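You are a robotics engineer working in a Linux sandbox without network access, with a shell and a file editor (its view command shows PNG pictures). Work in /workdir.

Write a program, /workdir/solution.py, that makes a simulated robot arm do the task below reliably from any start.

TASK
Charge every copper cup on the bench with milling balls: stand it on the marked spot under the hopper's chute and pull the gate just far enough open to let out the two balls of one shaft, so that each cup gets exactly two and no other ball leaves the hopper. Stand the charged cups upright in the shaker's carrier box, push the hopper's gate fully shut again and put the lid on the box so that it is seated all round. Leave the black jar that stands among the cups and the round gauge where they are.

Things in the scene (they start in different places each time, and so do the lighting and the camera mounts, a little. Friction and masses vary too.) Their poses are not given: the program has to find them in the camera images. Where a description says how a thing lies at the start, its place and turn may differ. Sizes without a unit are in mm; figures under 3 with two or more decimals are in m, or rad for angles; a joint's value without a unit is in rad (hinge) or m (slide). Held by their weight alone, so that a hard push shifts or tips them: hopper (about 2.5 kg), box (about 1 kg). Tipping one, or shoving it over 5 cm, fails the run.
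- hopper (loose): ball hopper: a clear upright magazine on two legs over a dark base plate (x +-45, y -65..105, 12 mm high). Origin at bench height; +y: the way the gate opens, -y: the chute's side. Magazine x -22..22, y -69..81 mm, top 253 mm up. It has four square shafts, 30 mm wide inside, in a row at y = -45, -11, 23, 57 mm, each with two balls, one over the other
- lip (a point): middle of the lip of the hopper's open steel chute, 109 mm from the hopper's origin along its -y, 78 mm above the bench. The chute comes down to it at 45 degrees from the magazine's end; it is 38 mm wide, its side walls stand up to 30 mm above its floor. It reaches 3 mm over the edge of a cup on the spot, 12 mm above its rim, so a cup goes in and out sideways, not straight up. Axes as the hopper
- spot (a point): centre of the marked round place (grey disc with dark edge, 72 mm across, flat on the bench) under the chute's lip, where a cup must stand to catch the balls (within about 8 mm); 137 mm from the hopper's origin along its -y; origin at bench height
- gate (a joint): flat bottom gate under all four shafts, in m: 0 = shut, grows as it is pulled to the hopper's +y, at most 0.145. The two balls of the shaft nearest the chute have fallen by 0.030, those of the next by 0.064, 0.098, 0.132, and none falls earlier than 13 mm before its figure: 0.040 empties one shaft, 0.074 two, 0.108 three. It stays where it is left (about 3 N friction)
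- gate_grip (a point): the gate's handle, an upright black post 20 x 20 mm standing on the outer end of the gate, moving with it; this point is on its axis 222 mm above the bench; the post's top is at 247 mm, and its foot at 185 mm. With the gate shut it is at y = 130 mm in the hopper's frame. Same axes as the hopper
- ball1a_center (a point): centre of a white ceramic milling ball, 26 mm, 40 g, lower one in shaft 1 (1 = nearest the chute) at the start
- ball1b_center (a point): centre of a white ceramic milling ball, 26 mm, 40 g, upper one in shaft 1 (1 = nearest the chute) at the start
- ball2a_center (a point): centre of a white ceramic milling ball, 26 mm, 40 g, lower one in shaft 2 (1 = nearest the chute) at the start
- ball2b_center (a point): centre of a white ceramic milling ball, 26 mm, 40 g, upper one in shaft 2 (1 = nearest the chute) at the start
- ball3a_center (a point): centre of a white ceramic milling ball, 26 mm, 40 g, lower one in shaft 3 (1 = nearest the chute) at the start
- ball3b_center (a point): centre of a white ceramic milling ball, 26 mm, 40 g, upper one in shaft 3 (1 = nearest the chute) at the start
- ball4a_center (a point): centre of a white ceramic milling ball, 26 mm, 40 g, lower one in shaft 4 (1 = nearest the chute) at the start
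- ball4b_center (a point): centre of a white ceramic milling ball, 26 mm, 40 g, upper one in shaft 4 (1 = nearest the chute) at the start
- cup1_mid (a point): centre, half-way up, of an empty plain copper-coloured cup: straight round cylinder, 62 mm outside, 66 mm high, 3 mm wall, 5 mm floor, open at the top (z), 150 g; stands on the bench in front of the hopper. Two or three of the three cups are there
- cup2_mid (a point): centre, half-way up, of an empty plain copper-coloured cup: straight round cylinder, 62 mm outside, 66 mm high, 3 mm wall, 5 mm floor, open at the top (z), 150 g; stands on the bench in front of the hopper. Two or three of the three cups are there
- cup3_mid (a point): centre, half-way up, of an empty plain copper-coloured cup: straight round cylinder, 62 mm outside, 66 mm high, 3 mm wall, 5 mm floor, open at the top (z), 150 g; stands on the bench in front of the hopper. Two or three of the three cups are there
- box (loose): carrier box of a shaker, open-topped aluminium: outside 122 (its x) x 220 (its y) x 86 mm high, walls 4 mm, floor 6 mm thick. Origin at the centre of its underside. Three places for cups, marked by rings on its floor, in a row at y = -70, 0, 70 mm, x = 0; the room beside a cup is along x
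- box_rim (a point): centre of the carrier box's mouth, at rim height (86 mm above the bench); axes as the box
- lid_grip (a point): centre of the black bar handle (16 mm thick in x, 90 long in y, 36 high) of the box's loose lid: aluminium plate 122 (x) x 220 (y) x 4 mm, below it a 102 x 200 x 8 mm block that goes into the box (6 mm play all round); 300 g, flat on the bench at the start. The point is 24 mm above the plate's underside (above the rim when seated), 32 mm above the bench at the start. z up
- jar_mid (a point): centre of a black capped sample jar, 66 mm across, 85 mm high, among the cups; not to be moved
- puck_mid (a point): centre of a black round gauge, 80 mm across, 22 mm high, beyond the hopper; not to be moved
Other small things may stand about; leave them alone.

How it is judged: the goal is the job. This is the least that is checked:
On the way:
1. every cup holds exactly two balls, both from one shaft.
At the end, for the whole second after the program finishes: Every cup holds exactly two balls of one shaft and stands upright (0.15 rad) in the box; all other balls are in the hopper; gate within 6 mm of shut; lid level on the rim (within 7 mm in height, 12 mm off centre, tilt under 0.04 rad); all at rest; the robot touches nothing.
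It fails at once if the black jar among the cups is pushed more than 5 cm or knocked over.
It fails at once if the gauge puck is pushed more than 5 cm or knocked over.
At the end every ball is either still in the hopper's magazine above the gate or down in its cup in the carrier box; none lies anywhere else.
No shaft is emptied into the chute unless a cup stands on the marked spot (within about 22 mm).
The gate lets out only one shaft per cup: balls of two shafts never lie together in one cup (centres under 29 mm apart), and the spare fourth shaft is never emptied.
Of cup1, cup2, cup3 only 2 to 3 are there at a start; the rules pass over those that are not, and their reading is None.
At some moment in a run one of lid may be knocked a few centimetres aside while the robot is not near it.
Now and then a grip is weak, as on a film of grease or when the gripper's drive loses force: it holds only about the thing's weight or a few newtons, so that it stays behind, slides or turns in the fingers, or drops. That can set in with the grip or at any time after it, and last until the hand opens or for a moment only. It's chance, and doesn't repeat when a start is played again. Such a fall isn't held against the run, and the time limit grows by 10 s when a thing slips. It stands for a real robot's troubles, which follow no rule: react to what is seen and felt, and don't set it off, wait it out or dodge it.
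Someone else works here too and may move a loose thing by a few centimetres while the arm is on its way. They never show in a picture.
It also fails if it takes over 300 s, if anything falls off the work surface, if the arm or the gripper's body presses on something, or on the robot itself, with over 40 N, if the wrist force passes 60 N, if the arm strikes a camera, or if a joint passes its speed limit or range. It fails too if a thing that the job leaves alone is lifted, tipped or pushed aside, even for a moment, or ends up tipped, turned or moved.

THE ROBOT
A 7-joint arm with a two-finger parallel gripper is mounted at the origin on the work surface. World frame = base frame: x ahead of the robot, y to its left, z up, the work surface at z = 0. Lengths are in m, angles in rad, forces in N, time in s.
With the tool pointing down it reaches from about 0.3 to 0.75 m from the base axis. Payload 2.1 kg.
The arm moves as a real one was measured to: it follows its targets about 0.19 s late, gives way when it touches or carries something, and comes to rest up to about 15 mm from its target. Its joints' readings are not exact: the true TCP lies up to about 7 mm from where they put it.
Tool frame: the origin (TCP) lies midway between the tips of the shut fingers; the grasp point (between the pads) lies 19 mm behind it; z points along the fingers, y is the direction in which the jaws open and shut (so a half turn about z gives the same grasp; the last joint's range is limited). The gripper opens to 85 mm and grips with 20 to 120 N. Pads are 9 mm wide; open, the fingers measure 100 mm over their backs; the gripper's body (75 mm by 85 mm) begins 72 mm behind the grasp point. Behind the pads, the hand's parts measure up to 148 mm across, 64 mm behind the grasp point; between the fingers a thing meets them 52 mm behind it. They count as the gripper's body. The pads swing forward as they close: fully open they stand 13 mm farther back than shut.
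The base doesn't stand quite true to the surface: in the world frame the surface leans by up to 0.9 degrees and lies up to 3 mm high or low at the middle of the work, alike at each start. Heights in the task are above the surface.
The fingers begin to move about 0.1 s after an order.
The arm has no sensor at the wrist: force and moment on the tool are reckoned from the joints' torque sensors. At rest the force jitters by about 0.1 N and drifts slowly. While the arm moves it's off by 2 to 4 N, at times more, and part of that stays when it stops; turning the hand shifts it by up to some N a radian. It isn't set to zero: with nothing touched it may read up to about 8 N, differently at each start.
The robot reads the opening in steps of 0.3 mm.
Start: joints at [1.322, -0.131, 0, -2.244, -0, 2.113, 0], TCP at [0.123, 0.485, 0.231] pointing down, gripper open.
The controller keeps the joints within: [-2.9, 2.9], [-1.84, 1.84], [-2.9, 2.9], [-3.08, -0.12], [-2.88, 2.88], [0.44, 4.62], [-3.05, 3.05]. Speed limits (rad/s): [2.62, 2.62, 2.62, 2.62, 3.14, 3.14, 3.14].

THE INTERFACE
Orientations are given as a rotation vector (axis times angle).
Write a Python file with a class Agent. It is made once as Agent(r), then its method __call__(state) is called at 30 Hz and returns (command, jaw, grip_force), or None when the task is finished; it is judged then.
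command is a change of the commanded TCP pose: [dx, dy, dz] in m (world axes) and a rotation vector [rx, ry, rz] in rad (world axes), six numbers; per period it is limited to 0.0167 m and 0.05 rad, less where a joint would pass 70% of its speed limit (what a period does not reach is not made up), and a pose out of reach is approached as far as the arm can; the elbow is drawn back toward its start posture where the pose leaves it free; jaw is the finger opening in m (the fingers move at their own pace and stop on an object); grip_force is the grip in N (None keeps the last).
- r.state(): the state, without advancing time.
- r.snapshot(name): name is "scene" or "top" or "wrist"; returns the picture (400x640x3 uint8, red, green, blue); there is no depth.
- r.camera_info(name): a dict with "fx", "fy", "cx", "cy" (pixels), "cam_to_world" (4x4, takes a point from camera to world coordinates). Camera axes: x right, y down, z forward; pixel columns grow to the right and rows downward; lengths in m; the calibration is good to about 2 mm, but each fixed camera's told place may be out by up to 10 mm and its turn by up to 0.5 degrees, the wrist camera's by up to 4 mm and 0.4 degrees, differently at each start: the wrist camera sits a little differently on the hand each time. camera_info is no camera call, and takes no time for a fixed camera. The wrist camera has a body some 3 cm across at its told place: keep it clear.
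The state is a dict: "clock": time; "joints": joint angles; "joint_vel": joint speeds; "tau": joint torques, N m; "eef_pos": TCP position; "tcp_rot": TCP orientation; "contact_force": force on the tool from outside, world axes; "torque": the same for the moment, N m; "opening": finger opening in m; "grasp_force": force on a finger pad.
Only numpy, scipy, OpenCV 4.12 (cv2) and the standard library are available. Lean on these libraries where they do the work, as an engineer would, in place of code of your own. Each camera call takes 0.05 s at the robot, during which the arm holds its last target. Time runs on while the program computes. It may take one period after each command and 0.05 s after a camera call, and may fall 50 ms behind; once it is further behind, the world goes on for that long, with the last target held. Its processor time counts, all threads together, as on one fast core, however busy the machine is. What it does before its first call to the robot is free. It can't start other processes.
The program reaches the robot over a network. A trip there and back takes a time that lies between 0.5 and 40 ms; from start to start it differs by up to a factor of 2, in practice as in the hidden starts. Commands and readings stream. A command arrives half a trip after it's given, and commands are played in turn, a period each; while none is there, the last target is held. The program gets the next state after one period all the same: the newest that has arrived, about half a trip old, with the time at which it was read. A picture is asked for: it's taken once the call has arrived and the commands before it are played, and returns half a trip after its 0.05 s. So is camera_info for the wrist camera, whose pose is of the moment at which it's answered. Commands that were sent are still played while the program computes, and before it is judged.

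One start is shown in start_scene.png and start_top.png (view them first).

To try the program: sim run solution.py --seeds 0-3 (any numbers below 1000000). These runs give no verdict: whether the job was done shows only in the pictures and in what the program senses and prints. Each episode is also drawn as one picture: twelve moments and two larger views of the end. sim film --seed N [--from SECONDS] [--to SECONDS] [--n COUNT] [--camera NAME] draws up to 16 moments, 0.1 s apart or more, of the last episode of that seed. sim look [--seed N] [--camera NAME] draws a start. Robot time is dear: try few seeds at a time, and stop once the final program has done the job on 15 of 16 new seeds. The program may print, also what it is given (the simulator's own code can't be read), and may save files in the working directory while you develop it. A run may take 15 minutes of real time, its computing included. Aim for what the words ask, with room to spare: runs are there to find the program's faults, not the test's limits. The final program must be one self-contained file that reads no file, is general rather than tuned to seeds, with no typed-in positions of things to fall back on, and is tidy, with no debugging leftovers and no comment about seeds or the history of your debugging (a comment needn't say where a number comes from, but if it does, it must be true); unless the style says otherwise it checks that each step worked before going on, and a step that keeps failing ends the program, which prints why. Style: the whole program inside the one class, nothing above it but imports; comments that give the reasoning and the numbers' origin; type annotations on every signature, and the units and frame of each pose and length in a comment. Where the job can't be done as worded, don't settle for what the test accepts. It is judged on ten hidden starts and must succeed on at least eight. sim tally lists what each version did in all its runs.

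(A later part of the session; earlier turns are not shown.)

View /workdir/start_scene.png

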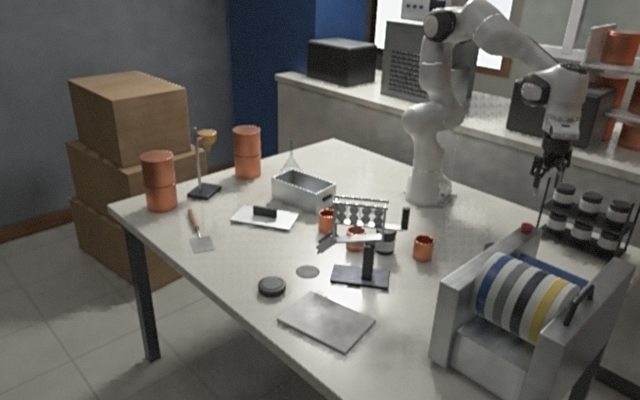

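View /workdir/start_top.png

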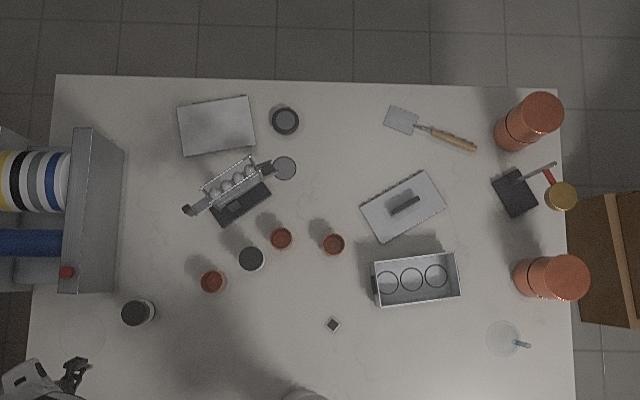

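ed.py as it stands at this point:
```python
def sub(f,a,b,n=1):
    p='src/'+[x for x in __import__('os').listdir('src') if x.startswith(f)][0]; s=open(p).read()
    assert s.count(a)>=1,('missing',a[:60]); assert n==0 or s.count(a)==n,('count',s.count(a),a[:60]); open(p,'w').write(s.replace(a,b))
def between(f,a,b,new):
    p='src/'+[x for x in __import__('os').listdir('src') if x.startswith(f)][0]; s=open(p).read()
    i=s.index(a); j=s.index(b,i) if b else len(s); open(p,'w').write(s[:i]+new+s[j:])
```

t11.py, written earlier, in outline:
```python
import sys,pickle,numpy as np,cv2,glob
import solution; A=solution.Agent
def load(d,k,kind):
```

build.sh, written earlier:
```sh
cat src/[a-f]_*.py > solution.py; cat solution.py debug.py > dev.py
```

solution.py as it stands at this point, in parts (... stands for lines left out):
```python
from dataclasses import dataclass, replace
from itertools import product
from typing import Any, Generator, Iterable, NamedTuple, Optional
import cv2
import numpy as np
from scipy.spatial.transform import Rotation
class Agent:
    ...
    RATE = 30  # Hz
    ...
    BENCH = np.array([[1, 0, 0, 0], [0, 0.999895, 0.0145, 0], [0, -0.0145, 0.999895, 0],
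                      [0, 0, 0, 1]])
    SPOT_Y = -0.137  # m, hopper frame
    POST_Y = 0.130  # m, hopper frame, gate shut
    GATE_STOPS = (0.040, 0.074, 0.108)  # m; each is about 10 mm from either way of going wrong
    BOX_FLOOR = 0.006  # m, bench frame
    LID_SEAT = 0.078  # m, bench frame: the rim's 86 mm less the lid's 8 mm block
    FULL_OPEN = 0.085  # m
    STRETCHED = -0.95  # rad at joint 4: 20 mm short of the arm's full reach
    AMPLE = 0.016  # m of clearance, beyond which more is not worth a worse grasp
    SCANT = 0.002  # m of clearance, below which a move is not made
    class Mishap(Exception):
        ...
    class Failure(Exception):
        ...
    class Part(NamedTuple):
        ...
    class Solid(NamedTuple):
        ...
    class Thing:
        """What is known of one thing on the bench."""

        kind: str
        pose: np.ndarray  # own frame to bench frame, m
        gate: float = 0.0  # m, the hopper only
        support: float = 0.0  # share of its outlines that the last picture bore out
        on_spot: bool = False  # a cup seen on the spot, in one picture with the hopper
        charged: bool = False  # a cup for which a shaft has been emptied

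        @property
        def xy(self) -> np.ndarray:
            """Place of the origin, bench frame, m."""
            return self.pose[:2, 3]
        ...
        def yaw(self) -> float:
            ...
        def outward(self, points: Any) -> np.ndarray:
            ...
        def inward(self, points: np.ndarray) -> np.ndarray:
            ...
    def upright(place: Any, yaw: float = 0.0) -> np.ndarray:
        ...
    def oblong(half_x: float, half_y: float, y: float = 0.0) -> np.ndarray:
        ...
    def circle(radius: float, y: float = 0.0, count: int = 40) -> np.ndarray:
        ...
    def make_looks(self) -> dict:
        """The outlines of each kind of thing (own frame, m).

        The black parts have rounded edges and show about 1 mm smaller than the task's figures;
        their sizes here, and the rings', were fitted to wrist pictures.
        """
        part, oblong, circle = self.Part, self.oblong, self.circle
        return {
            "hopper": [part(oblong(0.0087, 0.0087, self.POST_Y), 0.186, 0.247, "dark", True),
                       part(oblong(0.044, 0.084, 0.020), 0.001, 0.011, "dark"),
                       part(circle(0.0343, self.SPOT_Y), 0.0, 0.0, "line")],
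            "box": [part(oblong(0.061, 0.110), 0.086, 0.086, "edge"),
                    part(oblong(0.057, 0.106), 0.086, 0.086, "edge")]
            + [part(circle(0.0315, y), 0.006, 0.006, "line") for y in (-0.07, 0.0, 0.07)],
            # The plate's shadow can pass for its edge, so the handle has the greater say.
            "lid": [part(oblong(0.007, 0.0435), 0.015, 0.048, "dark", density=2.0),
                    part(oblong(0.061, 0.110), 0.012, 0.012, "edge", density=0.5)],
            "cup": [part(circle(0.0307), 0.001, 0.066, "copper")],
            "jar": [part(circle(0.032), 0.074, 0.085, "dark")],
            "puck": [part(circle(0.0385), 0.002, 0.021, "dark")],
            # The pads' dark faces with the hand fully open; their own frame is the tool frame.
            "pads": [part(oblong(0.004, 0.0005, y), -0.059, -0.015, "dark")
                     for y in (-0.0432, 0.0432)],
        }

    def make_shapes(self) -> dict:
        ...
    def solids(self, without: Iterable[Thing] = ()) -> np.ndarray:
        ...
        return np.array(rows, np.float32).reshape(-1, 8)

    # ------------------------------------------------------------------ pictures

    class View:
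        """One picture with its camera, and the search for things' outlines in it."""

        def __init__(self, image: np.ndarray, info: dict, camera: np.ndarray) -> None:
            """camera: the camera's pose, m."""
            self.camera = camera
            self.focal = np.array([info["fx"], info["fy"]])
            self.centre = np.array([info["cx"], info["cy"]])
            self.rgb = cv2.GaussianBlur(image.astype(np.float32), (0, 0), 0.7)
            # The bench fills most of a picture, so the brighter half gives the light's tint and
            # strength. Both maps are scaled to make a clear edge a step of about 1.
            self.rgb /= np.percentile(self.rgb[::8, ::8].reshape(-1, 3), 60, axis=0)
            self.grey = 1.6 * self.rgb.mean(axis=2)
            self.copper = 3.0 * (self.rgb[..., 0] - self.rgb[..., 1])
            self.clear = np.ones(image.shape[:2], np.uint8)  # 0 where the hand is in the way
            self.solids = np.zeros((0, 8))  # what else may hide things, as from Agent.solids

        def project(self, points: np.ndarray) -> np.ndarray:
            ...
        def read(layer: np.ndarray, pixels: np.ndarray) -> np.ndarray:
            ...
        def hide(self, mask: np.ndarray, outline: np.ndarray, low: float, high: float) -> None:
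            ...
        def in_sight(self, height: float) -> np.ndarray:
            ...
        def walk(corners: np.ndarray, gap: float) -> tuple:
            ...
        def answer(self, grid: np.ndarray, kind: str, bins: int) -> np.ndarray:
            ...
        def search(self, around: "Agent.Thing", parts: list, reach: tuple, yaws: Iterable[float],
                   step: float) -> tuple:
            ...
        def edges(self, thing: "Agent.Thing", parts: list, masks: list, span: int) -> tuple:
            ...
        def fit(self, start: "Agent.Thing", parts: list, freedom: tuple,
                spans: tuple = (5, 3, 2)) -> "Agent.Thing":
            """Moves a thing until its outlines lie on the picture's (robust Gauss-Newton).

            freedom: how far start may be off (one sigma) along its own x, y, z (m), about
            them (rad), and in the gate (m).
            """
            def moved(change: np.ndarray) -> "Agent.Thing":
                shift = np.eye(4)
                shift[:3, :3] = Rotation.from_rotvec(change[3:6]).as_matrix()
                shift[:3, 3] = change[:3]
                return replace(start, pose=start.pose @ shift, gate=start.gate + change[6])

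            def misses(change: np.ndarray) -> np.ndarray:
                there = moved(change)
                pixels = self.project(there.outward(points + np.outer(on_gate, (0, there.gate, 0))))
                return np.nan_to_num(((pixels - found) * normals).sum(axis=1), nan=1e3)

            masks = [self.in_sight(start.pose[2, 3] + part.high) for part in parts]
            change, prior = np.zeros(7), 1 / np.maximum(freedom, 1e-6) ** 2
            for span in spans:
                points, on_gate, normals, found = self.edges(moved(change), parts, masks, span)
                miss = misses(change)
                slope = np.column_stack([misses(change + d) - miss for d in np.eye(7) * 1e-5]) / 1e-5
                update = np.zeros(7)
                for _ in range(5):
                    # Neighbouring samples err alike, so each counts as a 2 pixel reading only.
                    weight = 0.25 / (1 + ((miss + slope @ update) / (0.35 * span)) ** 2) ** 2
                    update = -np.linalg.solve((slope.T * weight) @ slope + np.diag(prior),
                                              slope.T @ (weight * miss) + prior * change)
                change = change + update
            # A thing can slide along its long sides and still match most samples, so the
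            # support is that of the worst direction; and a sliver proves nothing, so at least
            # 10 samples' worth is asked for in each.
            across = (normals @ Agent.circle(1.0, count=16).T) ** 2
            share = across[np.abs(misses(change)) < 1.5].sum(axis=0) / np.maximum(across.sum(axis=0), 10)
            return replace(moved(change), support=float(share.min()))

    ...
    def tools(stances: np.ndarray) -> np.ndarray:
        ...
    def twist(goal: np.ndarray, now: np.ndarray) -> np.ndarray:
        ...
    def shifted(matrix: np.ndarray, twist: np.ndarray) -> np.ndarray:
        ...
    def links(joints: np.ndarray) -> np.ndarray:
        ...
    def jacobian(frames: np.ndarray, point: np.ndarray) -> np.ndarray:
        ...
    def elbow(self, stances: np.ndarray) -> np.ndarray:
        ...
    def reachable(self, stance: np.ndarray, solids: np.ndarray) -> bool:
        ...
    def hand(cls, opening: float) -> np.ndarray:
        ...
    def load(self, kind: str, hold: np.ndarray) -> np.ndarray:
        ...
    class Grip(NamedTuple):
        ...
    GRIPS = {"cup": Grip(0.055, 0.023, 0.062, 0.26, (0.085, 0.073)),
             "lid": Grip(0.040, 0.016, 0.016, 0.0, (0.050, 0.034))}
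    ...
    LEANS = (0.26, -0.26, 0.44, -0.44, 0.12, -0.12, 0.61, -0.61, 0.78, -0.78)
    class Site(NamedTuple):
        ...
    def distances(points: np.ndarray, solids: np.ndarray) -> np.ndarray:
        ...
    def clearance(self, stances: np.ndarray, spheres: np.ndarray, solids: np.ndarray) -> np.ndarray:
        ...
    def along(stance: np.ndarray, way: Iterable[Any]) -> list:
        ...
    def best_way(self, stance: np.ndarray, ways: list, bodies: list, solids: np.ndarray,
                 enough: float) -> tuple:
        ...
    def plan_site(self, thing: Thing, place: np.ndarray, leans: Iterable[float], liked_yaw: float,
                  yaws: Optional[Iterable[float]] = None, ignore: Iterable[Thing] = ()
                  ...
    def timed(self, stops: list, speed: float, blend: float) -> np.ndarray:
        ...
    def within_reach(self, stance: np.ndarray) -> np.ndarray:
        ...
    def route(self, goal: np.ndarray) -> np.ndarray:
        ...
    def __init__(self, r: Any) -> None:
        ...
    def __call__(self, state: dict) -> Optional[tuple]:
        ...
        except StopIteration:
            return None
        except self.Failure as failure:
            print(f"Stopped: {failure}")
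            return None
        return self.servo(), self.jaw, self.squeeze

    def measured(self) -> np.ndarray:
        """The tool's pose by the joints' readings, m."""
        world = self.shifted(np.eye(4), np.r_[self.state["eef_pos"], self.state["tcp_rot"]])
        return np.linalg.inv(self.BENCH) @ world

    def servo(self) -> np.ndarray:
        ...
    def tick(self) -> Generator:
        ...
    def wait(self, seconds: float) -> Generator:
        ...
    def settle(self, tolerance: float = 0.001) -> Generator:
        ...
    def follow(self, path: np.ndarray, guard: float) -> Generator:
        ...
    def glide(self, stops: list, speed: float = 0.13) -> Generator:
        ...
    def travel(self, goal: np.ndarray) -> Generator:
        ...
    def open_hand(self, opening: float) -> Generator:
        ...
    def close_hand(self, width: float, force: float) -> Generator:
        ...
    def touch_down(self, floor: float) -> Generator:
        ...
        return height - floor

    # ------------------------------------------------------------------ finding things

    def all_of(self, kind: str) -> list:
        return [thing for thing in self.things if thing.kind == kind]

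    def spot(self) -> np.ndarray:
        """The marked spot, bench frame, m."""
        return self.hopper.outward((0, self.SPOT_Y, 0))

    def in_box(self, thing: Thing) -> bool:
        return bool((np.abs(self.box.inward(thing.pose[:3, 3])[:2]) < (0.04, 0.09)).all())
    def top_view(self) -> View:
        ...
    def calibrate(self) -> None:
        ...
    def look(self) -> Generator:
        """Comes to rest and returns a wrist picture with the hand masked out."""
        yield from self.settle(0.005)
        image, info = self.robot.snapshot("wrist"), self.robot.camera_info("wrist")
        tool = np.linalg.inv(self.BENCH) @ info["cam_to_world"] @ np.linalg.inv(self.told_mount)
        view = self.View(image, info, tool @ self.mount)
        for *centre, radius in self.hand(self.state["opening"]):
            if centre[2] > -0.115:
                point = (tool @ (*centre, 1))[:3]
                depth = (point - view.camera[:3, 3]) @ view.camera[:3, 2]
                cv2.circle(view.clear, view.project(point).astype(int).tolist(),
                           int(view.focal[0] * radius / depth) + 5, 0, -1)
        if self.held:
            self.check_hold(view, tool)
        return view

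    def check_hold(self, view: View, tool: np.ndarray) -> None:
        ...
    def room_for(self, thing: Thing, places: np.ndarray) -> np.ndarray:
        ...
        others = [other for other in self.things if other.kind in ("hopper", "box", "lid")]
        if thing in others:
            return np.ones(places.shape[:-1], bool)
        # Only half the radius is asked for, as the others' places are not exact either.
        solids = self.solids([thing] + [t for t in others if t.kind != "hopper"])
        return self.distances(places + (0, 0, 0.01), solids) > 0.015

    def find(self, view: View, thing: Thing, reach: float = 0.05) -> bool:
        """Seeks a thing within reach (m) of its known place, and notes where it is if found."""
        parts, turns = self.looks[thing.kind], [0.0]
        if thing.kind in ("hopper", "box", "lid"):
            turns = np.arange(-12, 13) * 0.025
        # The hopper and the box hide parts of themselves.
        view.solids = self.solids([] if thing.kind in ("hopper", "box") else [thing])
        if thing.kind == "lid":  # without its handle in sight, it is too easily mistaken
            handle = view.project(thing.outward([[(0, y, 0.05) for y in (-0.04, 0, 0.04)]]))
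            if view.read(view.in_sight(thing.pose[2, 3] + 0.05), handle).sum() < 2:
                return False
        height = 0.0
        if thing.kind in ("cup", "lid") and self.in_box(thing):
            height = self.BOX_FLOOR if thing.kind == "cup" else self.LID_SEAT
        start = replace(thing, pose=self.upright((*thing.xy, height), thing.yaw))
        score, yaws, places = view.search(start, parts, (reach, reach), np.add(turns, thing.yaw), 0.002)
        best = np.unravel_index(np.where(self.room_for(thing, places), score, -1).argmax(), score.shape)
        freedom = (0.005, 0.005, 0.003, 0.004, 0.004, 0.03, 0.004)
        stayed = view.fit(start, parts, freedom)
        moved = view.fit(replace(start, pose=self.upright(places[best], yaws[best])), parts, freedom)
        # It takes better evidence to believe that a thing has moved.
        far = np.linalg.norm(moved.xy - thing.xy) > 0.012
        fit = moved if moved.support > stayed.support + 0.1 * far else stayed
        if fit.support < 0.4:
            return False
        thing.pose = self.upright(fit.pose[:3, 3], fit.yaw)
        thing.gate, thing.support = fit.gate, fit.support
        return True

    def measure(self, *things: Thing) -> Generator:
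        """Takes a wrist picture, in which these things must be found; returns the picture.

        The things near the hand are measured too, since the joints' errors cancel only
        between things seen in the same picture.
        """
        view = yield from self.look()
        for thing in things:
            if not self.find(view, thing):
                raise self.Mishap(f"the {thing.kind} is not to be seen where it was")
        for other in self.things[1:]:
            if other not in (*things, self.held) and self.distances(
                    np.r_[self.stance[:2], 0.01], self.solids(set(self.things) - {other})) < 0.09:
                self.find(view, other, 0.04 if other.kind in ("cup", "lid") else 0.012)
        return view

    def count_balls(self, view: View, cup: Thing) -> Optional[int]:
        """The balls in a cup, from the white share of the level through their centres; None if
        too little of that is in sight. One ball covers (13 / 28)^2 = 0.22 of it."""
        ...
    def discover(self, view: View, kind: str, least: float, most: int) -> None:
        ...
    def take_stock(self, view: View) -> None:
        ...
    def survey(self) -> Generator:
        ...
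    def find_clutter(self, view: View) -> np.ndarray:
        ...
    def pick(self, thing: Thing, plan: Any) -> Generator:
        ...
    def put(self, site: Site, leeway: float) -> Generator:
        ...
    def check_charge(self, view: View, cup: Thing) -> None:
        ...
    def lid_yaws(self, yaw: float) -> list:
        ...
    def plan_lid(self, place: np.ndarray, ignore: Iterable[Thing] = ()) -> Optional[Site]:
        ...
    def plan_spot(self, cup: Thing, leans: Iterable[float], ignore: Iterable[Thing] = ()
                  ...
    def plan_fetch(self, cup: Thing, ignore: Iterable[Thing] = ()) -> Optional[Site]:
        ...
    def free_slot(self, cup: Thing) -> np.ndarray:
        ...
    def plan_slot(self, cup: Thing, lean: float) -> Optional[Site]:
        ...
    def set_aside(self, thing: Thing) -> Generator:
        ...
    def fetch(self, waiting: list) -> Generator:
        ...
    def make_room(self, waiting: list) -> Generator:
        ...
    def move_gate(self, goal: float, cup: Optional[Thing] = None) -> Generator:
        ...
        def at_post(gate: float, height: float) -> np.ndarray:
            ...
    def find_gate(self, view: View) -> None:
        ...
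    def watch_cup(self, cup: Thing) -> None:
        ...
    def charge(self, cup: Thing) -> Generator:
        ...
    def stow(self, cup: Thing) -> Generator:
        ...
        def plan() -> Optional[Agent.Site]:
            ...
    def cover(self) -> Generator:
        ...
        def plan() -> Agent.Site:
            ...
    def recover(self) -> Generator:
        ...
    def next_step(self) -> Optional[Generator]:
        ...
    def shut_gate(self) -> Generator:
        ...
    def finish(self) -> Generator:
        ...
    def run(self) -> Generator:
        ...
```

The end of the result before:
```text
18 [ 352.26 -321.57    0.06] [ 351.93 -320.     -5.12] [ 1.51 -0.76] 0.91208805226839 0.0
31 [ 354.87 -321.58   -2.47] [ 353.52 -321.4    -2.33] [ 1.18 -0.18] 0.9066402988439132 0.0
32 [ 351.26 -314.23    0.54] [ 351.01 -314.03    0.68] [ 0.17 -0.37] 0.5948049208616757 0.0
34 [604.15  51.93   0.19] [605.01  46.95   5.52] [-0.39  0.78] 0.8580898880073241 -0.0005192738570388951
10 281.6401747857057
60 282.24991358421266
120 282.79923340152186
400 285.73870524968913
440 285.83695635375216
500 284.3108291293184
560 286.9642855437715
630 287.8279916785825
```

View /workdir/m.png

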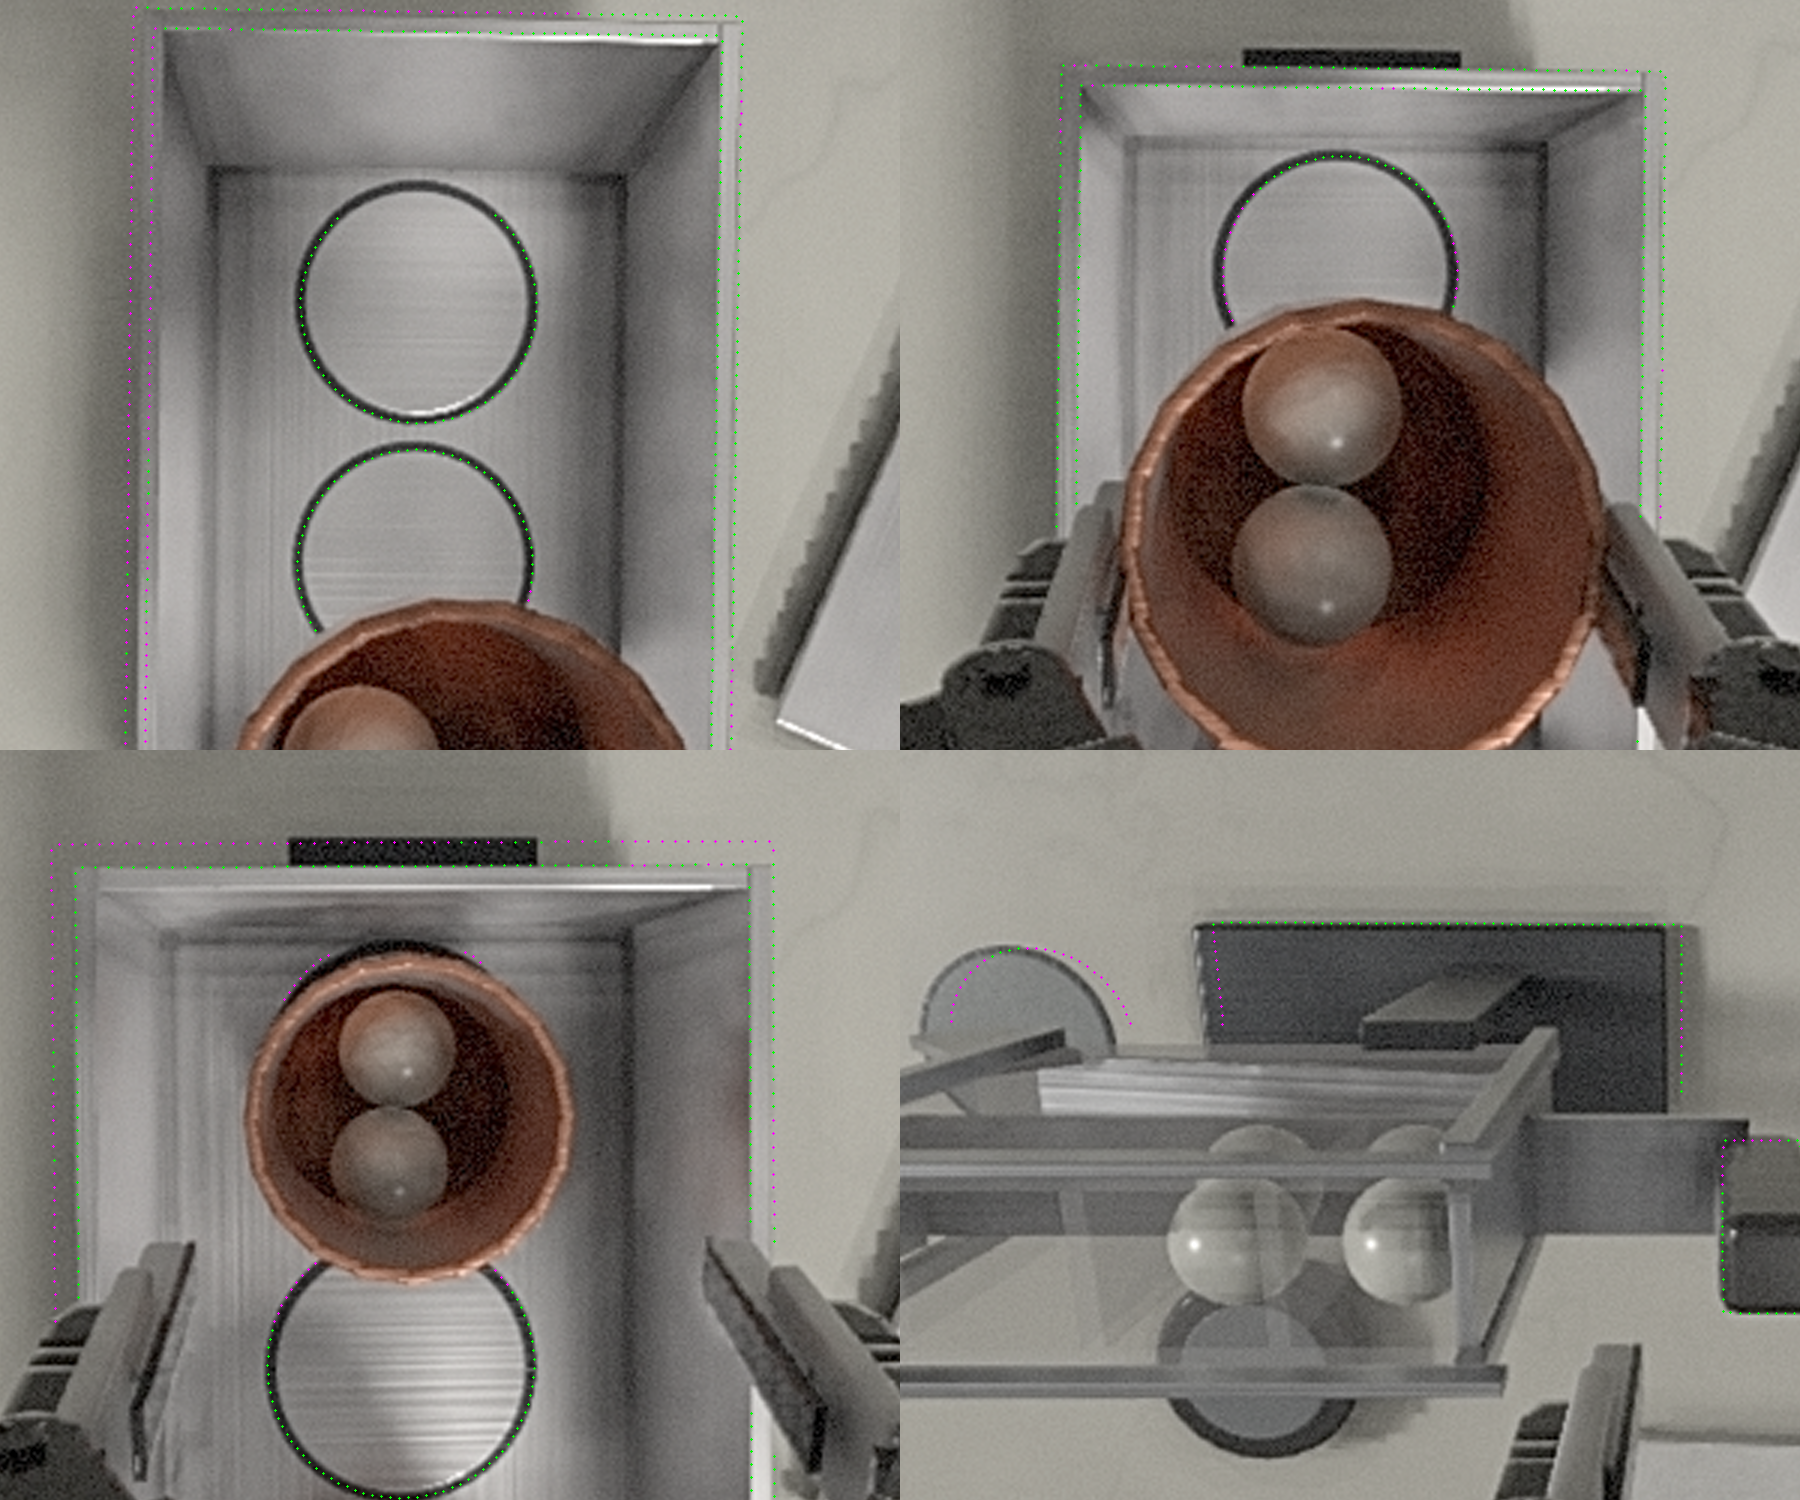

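```bash
cd /workdir; python3 - <<'E'
from ed import *
sub('b','circle(0.0315, y)','circle(0.032, y)')
sub('b','''        def __init__(self, image: np.ndarray, info: dict, camera: np.ndarray) -> None:
            """camera: the camera's pose, m."""
            self.camera = camera
''','''        def __init__(self, image: np.ndarray, info: dict, camera: np.ndarray) -> None:
            """camera: the camera's pose, m."""
            self.camera = camera
            self.tcp: Optional[np.ndarray] = None  # bench frame, m; for a wrist picture only
''')
sub('e','''        view = self.View(image, info, tool @ self.mount)
''','''        view = self.View(image, info, tool @ self.mount)
        view.tcp = tool[:3, 3]
''')
between('e','    def find(','    def measure','''    def find(self, view: View, thing: Thing, reach: float = 0.05) -> bool:
        """Seeks a thing within reach (m) of its known place, and notes where it is if found."""
        parts, large = self.looks[thing.kind], thing.kind in ("hopper", "box", "lid")
        # The hopper and the box hide parts of themselves.
        view.solids = self.solids([] if thing.kind in ("hopper", "box") else [thing])
        height = 0.0
        if thing.kind in ("cup", "lid") and self.in_box(thing):
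            height = self.BOX_FLOOR if thing.kind == "cup" else self.LID_SEAT
        start = replace(thing, pose=self.upright((*thing.xy, height), thing.yaw))
        turns = np.arange(-12, 13) * 0.025 if large else np.zeros(1)
        score, yaws, places = view.search(start, parts, (reach, reach), thing.yaw + turns, 0.002)
        best = np.unravel_index(np.where(self.room_for(thing, places), score, -1).argmax(), score.shape)
        # The true tool can be tilted by a degree from its reading; a large thing shows that.
        tilt = 0.015 if large and view.tcp is not None else 0.003
        freedom = (0.005, 0.005, 0.005 if large else 0.003, tilt, tilt, 0.03 * large, 0.004)
        fit = view.fit(start, parts, freedom)
        moved = view.fit(replace(start, pose=self.upright(places[best], yaws[best])), parts, freedom)
        # It takes better evidence to believe that a thing has moved.
        if moved.support > fit.support + 0.1 * (np.linalg.norm(moved.xy - thing.xy) > 0.012):
            fit = moved
        # A rim has two edges and a shadow a third, so the fit is shaken out of a wrong one.
        ray = fit.pose[:3, 3] - view.camera[:3, 3]
        for way, sign in product((fit.pose[:3, 1], fit.pose[:3, 0], ray / ray[2]), (0.005, -0.005)):
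            if large and 0.2 < fit.support < 0.88:
                shaken = replace(fit, pose=self.upright(fit.pose[:3, 3] + sign * way, fit.yaw))
                fit = max(fit, view.fit(shaken, parts, freedom), key=lambda f: f.support)
        if fit.support < 0.4:
            return False
        thing.tilt = float(np.linalg.norm(fit.pose[:2, 2]))
        if thing.kind in ("hopper", "box") and view.tcp is not None:
            # These two stand level, so the tilt is the hand's: it is taken out of the picture
            # by a turn about the TCP, where the camera was calibrated.
            level = self.shifted(np.eye(4), np.r_[view.tcp, np.cross(fit.pose[:3, 2], (0, 0, 1))])
            level = level @ self.upright(-view.tcp)
            view.camera, fit.pose = level @ view.camera, level @ fit.pose
        before, thing.pose = thing.pose, self.upright(fit.pose[:3, 3], fit.yaw)
        thing.gate, thing.support = fit.gate, fit.support
        if thing is self.box:
            for cup in self.stowed():
                cup.pose = thing.pose @ np.linalg.inv(before) @ cup.pose
        return True

''')
sub('b','''        on_spot: bool''','''        tilt: float = 0.0  # rad, as it seemed in the last picture
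        stowed: bool = False  # a charged cup seen in its place in the box
        on_spot: bool''')
sub('e','''    def spot(self)''','''    def stowed(self) -> list:
        return [thing for thing in self.things if thing.stowed]

    def spot(self)''')
sub('b','spans: tuple = (5, 3, 2))','spans: tuple = (7, 4, 2))')
E
sh build.sh; cat > t12.py <<'E'
from t11 import *
import re,time
rng=np.random.default_rng(0)
for d in ('226432711','226432813'):
  for l in open(f'runs/{d}/log.txt'):
    m=re.search(r'find (\d+) (hopper|box|lid) True',l)
    if not m or int(m[1])<4: continue
    im,v,th=load(d,m[1],m[2]); cam=v.camera.copy()
    if cam[2,3]>1: continue
    sol=v.solids; a.looks=LK; a.solids=lambda w=(): sol; a.things=[th]; a.box=None; a.in_box=lambda t: t.pose[2,3]>.05; o=''
    for i in range(3):
        v.camera=cam.copy(); v.tcp=(cam@np.array([.011,.116,.146,1]))[:3]; t=A.Thing(th.kind,A.upright(th.pose[:3,3]+rng.normal(0,.005,3),th.yaw+rng.normal(0,.01)),th.gate); a.things=[t]
        t0=time.process_time(); ok=a.find(v,t); o+=' | %s %.2f g%.1f t%.1f'%((t.pose[:3,3]*1e3).round(1),t.support*ok,t.gate*1e3,t.tilt*57)
    print(m[1],m[2],o,'%.2fs'%(time.process_time()-t0),l.split('sup')[1].strip())
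E
python3 t12.py
```

```text
4 lid  | [ 593.2 -180.3   -4.6] 0.94 g0.0 t0.4 | [ 593.2 -180.3   -4.6] 0.93 g0.0 t0.4 | [ 593.2 -180.3   -4.6] 0.94 g0.0 t0.4 0.04s [0.1, 0.59]
5 lid  | [ 591.2 -182.5   -4.3] 0.81 g0.0 t0.5 | [ 591.2 -182.5   -4.3] 0.81 g0.0 t0.5 | [ 591.2 -182.5   -4.3] 0.81 g0.0 t0.5 0.08s [0.8, 0.65]
7 lid  | [ 538.8 -241.5   -6.9] 0.78 g0.0 t0.4 | [ 538.8 -241.5   -7. ] 0.78 g0.0 t0.5 | [ 538.8 -241.5   -7. ] 0.78 g0.0 t0.5 0.08s [0.61, 0.65]
10 hopper  | [604.3  59.8  -2.3] 1.00 g2.2 t0.2 | [604.2  59.8  -2.3] 1.00 g2.2 t0.2 | [604.3  59.8  -2.3] 1.00 g2.2 t0.2 0.05s [0.0, 1.0]
11 hopper  | [602.4  61.1   1.3] 0.82 g2.2 t0.0 | [602.3  61.2   1. ] 0.82 g2.2 t0.0 | [603.1  60.5   5.5] 0.85 g2.2 t0.0 0.10s [0.82, 0.5]
12 hopper  | [604.2  55.    2.5] 0.80 g2.6 t0.3 | [604.7  55.3   1.6] 0.80 g2.4 t0.3 | [604.   55.1   2.7] 0.79 g2.5 t0.3 0.09s [0.3, 0.66]
14 hopper  | [603.6  53.8   0.7] 0.82 g41.3 t0.1 | [603.5  53.7   0.8] 0.81 g41.3 t0.1 | [603.8  52.4   0.9] 0.81 g42.0 t0.2 0.09s [0.8, 0.83]
15 hopper  | [606.1  58.8  -0.9] 0.95 g41.5 t0.1 | [606.1  58.7  -0.7] 0.95 g41.5 t0.1 | [606.1  58.7  -0.7] 0.95 g41.5 t0.1 0.06s [0.95, 0.95]
16 hopper  | [604.2  57.7  -1. ] 1.00 g41.5 t0.1 | [604.   57.8  -1.6] 1.00 g41.5 t0.1 | [604.1  57.8  -1.3] 1.00 g41.5 t0.1 0.05s [1.0, 1.0]
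18 box  | [ 356.4 -321.8   -6.1] 0.91 g0.0 t1.3 | [ 356.4 -321.7   -6.1] 0.90 g0.0 t1.3 | [ 356.4 -321.7   -6.1] 0.90 g0.0 t1.3 0.06s [0.08, 0.58]
19 box  | [ 355.9 -319.4   -8.4] 0.91 g0.0 t1.7 | [ 355.8 -318.9   -7.3] 0.85 g0.0 t1.5 | [ 355.8 -318.9   -7.3] 0.84 g0.0 t1.4 0.15s [0.58, 0.75]
23 hopper  | [606.2  58.5  -2.3] 1.00 g41.5 t0.2 | [606.2  58.4  -2.2] 1.00 g41.5 t0.2 | [606.2  58.4  -2.3] 1.00 g41.5 t0.2 0.05s [0.98, 0.98]
24 hopper  | [602.8  60.4   0.2] 1.00 g41.5 t0.0 | [603.1  60.1   0.7] 1.00 g41.5 t0.0 | [602.9  60.3   0.4] 1.00 g41.5 t0.0 0.05s [0.95, 0.92]
25 hopper  | [604.2  52.6   3.3] 0.79 g41.9 t0.4 | [604.1  53.4   2.9] 0.80 g41.6 t0.4 | [604.2  52.5   3.5] 0.79 g42.0 t0.4 0.09s [0.31, 0.73]
27 hopper  | [603.2  53.3   1.5] 0.85 g72.8 t0.2 | [603.2  53.5   2. ] 0.84 g72.7 t0.2 | [603.2  54.3   1.5] 0.84 g72.1 t0.2 0.10s [0.77, 0.46]
28 hopper  | [605.9  59.5  -1.3] 0.99 g72.9 t0.1 | [605.9  59.6  -2.1] 0.99 g72.9 t0.2 | [605.9  59.6  -1.8] 0.99 g72.9 t0.2 0.06s [0.99, 0.99]
31 box  | [ 356.8 -321.4   -1.8] 0.91 g0.0 t1.0 | [ 356.8 -321.4   -1.8] 0.90 g0.0 t1.0 | [ 356.8 -321.4   -1.8] 0.90 g0.0 t1.0 0.06s [0.46, 0.85]
32 box  | [ 354.6 -318.5   -6.6] 0.87 g0.0 t1.1 | [ 351.5 -320.6   -2.5] 0.68 g0.0 t1.8 | [ 354.5 -318.4   -6.5] 0.87 g0.0 t1.1 0.16s [0.53, 0.6]
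33 hopper  | [601.5  57.4   6.7] 0.85 g70.1 t0.6 | [599.8  55.7  11.3] 0.87 g70.4 t0.7 | [600.5  56.5   9.5] 0.87 g70.2 t0.7 0.11s [0.22, 0.67]
34 hopper  | [602.9  51.1   3.3] 0.87 g-0.1 t0.8 | [602.7  50.    4.4] 0.86 g0.4 t0.7 | [602.7  50.    4.4] 0.86 g0.4 t0.7 0.11s [0.43, 0.39]
35 lid  | [ 557.  -289.4   -4.4] 0.66 g0.0 t0.4 | [ 557.  -289.4   -4.3] 0.66 g0.0 t0.4 | [ 557.  -289.5   -4.2] 0.66 g0.0 t0.3 0.08s [0.01, 0.68]
36 lid  | [ 553.9 -286.5   -5. ] 0.81 g0.0 t1.1 | [ 554.  -286.6   -5.8] 0.80 g0.0 t0.8 | [ 554.  -286.6   -5.8] 0.80 g0.0 t0.8 0.09s [0.62, 0.6]
37 lid  | [ 569.3 -296.1   -4.2] 0.80 g0.0 t0.2 | [ 569.2 -296.1   -4.3] 0.80 g0.0 t0.2 | [ 569.3 -296.1   -4.2] 0.80 g0.0 t0.2 0.09s [0.52, 0.8]
38 lid  | [ 570.3 -295.    -3.9] 0.80 g0.0 t0.4 | [ 570.3 -295.    -3.7] 0.80 g0.0 t0.4 | [ 570.3 -295.    -3.9] 0.80 g0.0 t0.4 0.09s [0.8, 0.62]
40 box  | [ 356.2 -321.1   -3.9] 0.87 g0.0 t0.3 | [ 356.2 -321.1   -4. ] 0.87 g0.0 t0.3 | [ 356.2 -321.1   -4. ] 0.87 g0.0 t0.3 0.17s [0.45, 0.74]
41 lid  | [ 353.4 -319.5   70.5] 0.79 g0.0 t0.8 | [ 353.4 -319.5   70.6] 0.79 g0.0 t0.8 | [ 353.4 -319.5   70.5] 0.79 g0.0 t0.8 0.09s [0.57, 0.78]
41 box  | [ 352.5 -324.6    6.9] 0.58 g0.0 t0.8 | [ 352.5 -324.6    6.9] 0.58 g0.0 t0.8 | [ 352.4 -324.6    7. ] 0.59 g0.0 t0.8 0.17s [0.4, 0.5]
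4 hopper  | [620.8  39.   -3.4] 1.00 g-1.5 t0.1 | [618.2  39.6  -2.3] 0.89 g-1.5 t0.1 | [620.8  39.   -3.4] 0.99 g-1.5 t0.1 0.05s [0.18, 0.91]
5 hopper  | [620.8  40.2  -3.3] 1.00 g-1.5 t0.1 | [617.9  40.8  -2.3] 0.93 g-1.5 t0.2 | [617.9  40.9  -2.4] 0.93 g-1.5 t0.1 0.06s [0.92, 0.93]
7 hopper  | [623.4  35.3  -2.4] 0.98 g-1.5 t0.3 | [623.4  35.3  -2.4] 0.98 g-1.5 t0.3 | [623.4  35.3  -2.4] 0.98 g-1.5 t0.3 0.06s [0.59, 0.98]
7 lid  | [ 695.8 -187.6   -5.5] 0.67 g0.0 t0.9 | [ 694.7 -187.7   -3.6] 0.67 g0.0 t0.9 | [ 691.3 -187.5   -0.2] 0.70 g0.0 t1.4 0.09s [0.58, 0.54]
8 hopper  | [619.1  39.5  -0.2] 1.00 g-1.5 t0.0 | [619.   39.8  -1.3] 1.00 g-1.5 t0.0 | [619.   39.5  -1. ] 1.00 g-1.5 t0.0 0.05s [0.14, 1.0]
9 hopper  | [615.5  36.5   4.2] 0.82 g-0.3 t0.5 | [616.6  35.6   1.7] 0.84 g0.3 t0.3 | [615.9  36.4   3.2] 0.83 g-0.2 t0.5 0.13s [0.65, 0.71]
11 hopper  | [611.   36.6   9.3] 0.80 g38.4 t0.8 | [611.5  36.5   8.2] 0.80 g38.5 t0.7 | [611.1  36.8   9.1] 0.80 g38.3 t0.8 0.14s [0.66, 0.53]
12 hopper  | [621.8  38.8  -0.4] 0.83 g40.9 t0.1 | [621.8  38.8  -0.4] 0.83 g40.9 t0.1 | [621.8  38.7  -0.4] 0.83 g40.9 t0.1 0.12s [0.07, 0.83]
13 hopper  | [620.5  45.2  -0.7] 0.91 g40.9 t0.0 | [620.5  45.3  -0.8] 0.91 g40.9 t0.1 | [620.6  45.   -0.2] 0.91 g40.9 t0.0 0.07s [0.48, 0.91]
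15 box  | [ 365.8 -264.6   -3.4] 0.88 g0.0 t0.5 | [ 365.8 -264.6   -3.4] 0.88 g0.0 t0.5 | [ 365.8 -264.6   -3.4] 0.88 g0.0 t0.5 0.08s [0.26, 0.89]
16 box  | [ 365.7 -263.1   -7.4] 0.96 g0.0 t1.2 | [ 365.7 -263.1   -7.5] 0.96 g0.0 t1.2 | [ 363.5 -258.7    3.5] 0.62 g0.0 t1.3 0.17s [0.56, 0.8]
17 hopper  | [617.6  38.7  -3. ] 0.88 g40.9 t0.4 | [620.1  38.7  -6.3] 0.95 g40.9 t0.1 | [620.1  38.7  -6.2] 0.95 g40.9 t0.1 0.12s [0.54, 0.86]
18 hopper  | [620.3  38.5  -2.4] 1.00 g40.9 t0.3 | [620.4  38.5  -2.5] 1.00 g40.9 t0.3 | [620.3  38.5  -2.4] 1.00 g40.9 t0.3 0.06s [1.0, 1.0]
18 lid  | [ 719.6 -206.8    7.1] 0.84 g0.0 t0.6 | [ 719.6 -206.8    7.1] 0.84 g0.0 t0.6 | [ 719.6 -206.8    7. ] 0.83 g0.0 t0.6 0.10s [0.06, 0.45]
19 hopper  | [619.   40.    0.8] 0.83 g40.9 t0.0 | [618.9  40.5  -0.5] 0.75 g40.9 t0.0 | [619.   40.1   1.3] 0.82 g40.9 t0.0 0.11s [0.73, 0.53]
20 hopper  | [612.2  38.2   6.4] 0.79 g38.6 t0.6 | [612.7  38.3   5.5] 0.79 g38.5 t0.6 | [613.   38.1   4.7] 0.77 g38.7 t0.5 0.13s [0.52, 0.61]
22 hopper  | [614.4  35.3   0.5] 0.81 g74.8 t0.3 | [614.1  35.8   1.4] 0.83 g74.4 t0.3 | [614.3  35.6   1. ] 0.82 g74.5 t0.3 0.13s [0.71, 0.71]
23 hopper  | [621.9  40.2  -0.1] 0.89 g75.1 t0.1 | [621.9  40.2  -0.1] 0.89 g75.1 t0.1 | [621.9  40.2  -0.1] 0.89 g75.1 t0.1 0.15s [0.06, 0.88]
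24 hopper  | [620.9  45.8  -1. ] 1.00 g75.1 t0.1 | [620.9  45.8  -1. ] 1.00 g75.1 t0.1 | [620.9  45.7  -0.7] 1.00 g75.1 t0.1 0.08s [1.0, 1.0]
26 box  | [ 365.2 -265.7   -1.5] 0.91 g0.0 t0.3 | [ 362.3 -267.9    5.4] 0.67 g0.0 t0.4 | [ 365.2 -265.7   -1.6] 0.91 g0.0 t0.3 0.06s [0.57, 0.88]
27 box  | [ 365.7 -265.9   -3.2] 0.89 g0.0 t0.4 | [ 365.8 -266.    -3.2] 0.88 g0.0 t0.4 | [ 365.7 -266.    -3.3] 0.88 g0.0 t0.4 0.06s [0.98, 0.81]
28 hopper  | [613.3  39.1   5.9] 0.78 g73.3 t0.6 | [613.1  39.    6.1] 0.78 g73.4 t0.6 | [613.1  39.3   6.1] 0.77 g73.2 t0.7 0.14s [0.19, 0.73]
29 hopper  | [610.4  32.2   7. ] 0.74 g0.1 t0.6 | [612.6  33.5   3.2] 0.74 g-0.5 t0.5 | [612.7  34.1   3.1] 0.74 g-0.9 t0.6 0.09s [0.52, 0.38]
30 lid  | [ 729.4 -209.3   -1.5] 0.76 g0.0 t1.2 | [ 730.3 -209.5   -2.4] 0.80 g0.0 t0.4 | [ 730.3 -209.5   -2.4] 0.80 g0.0 t0.4 0.08s [0.22, 0.63]
```

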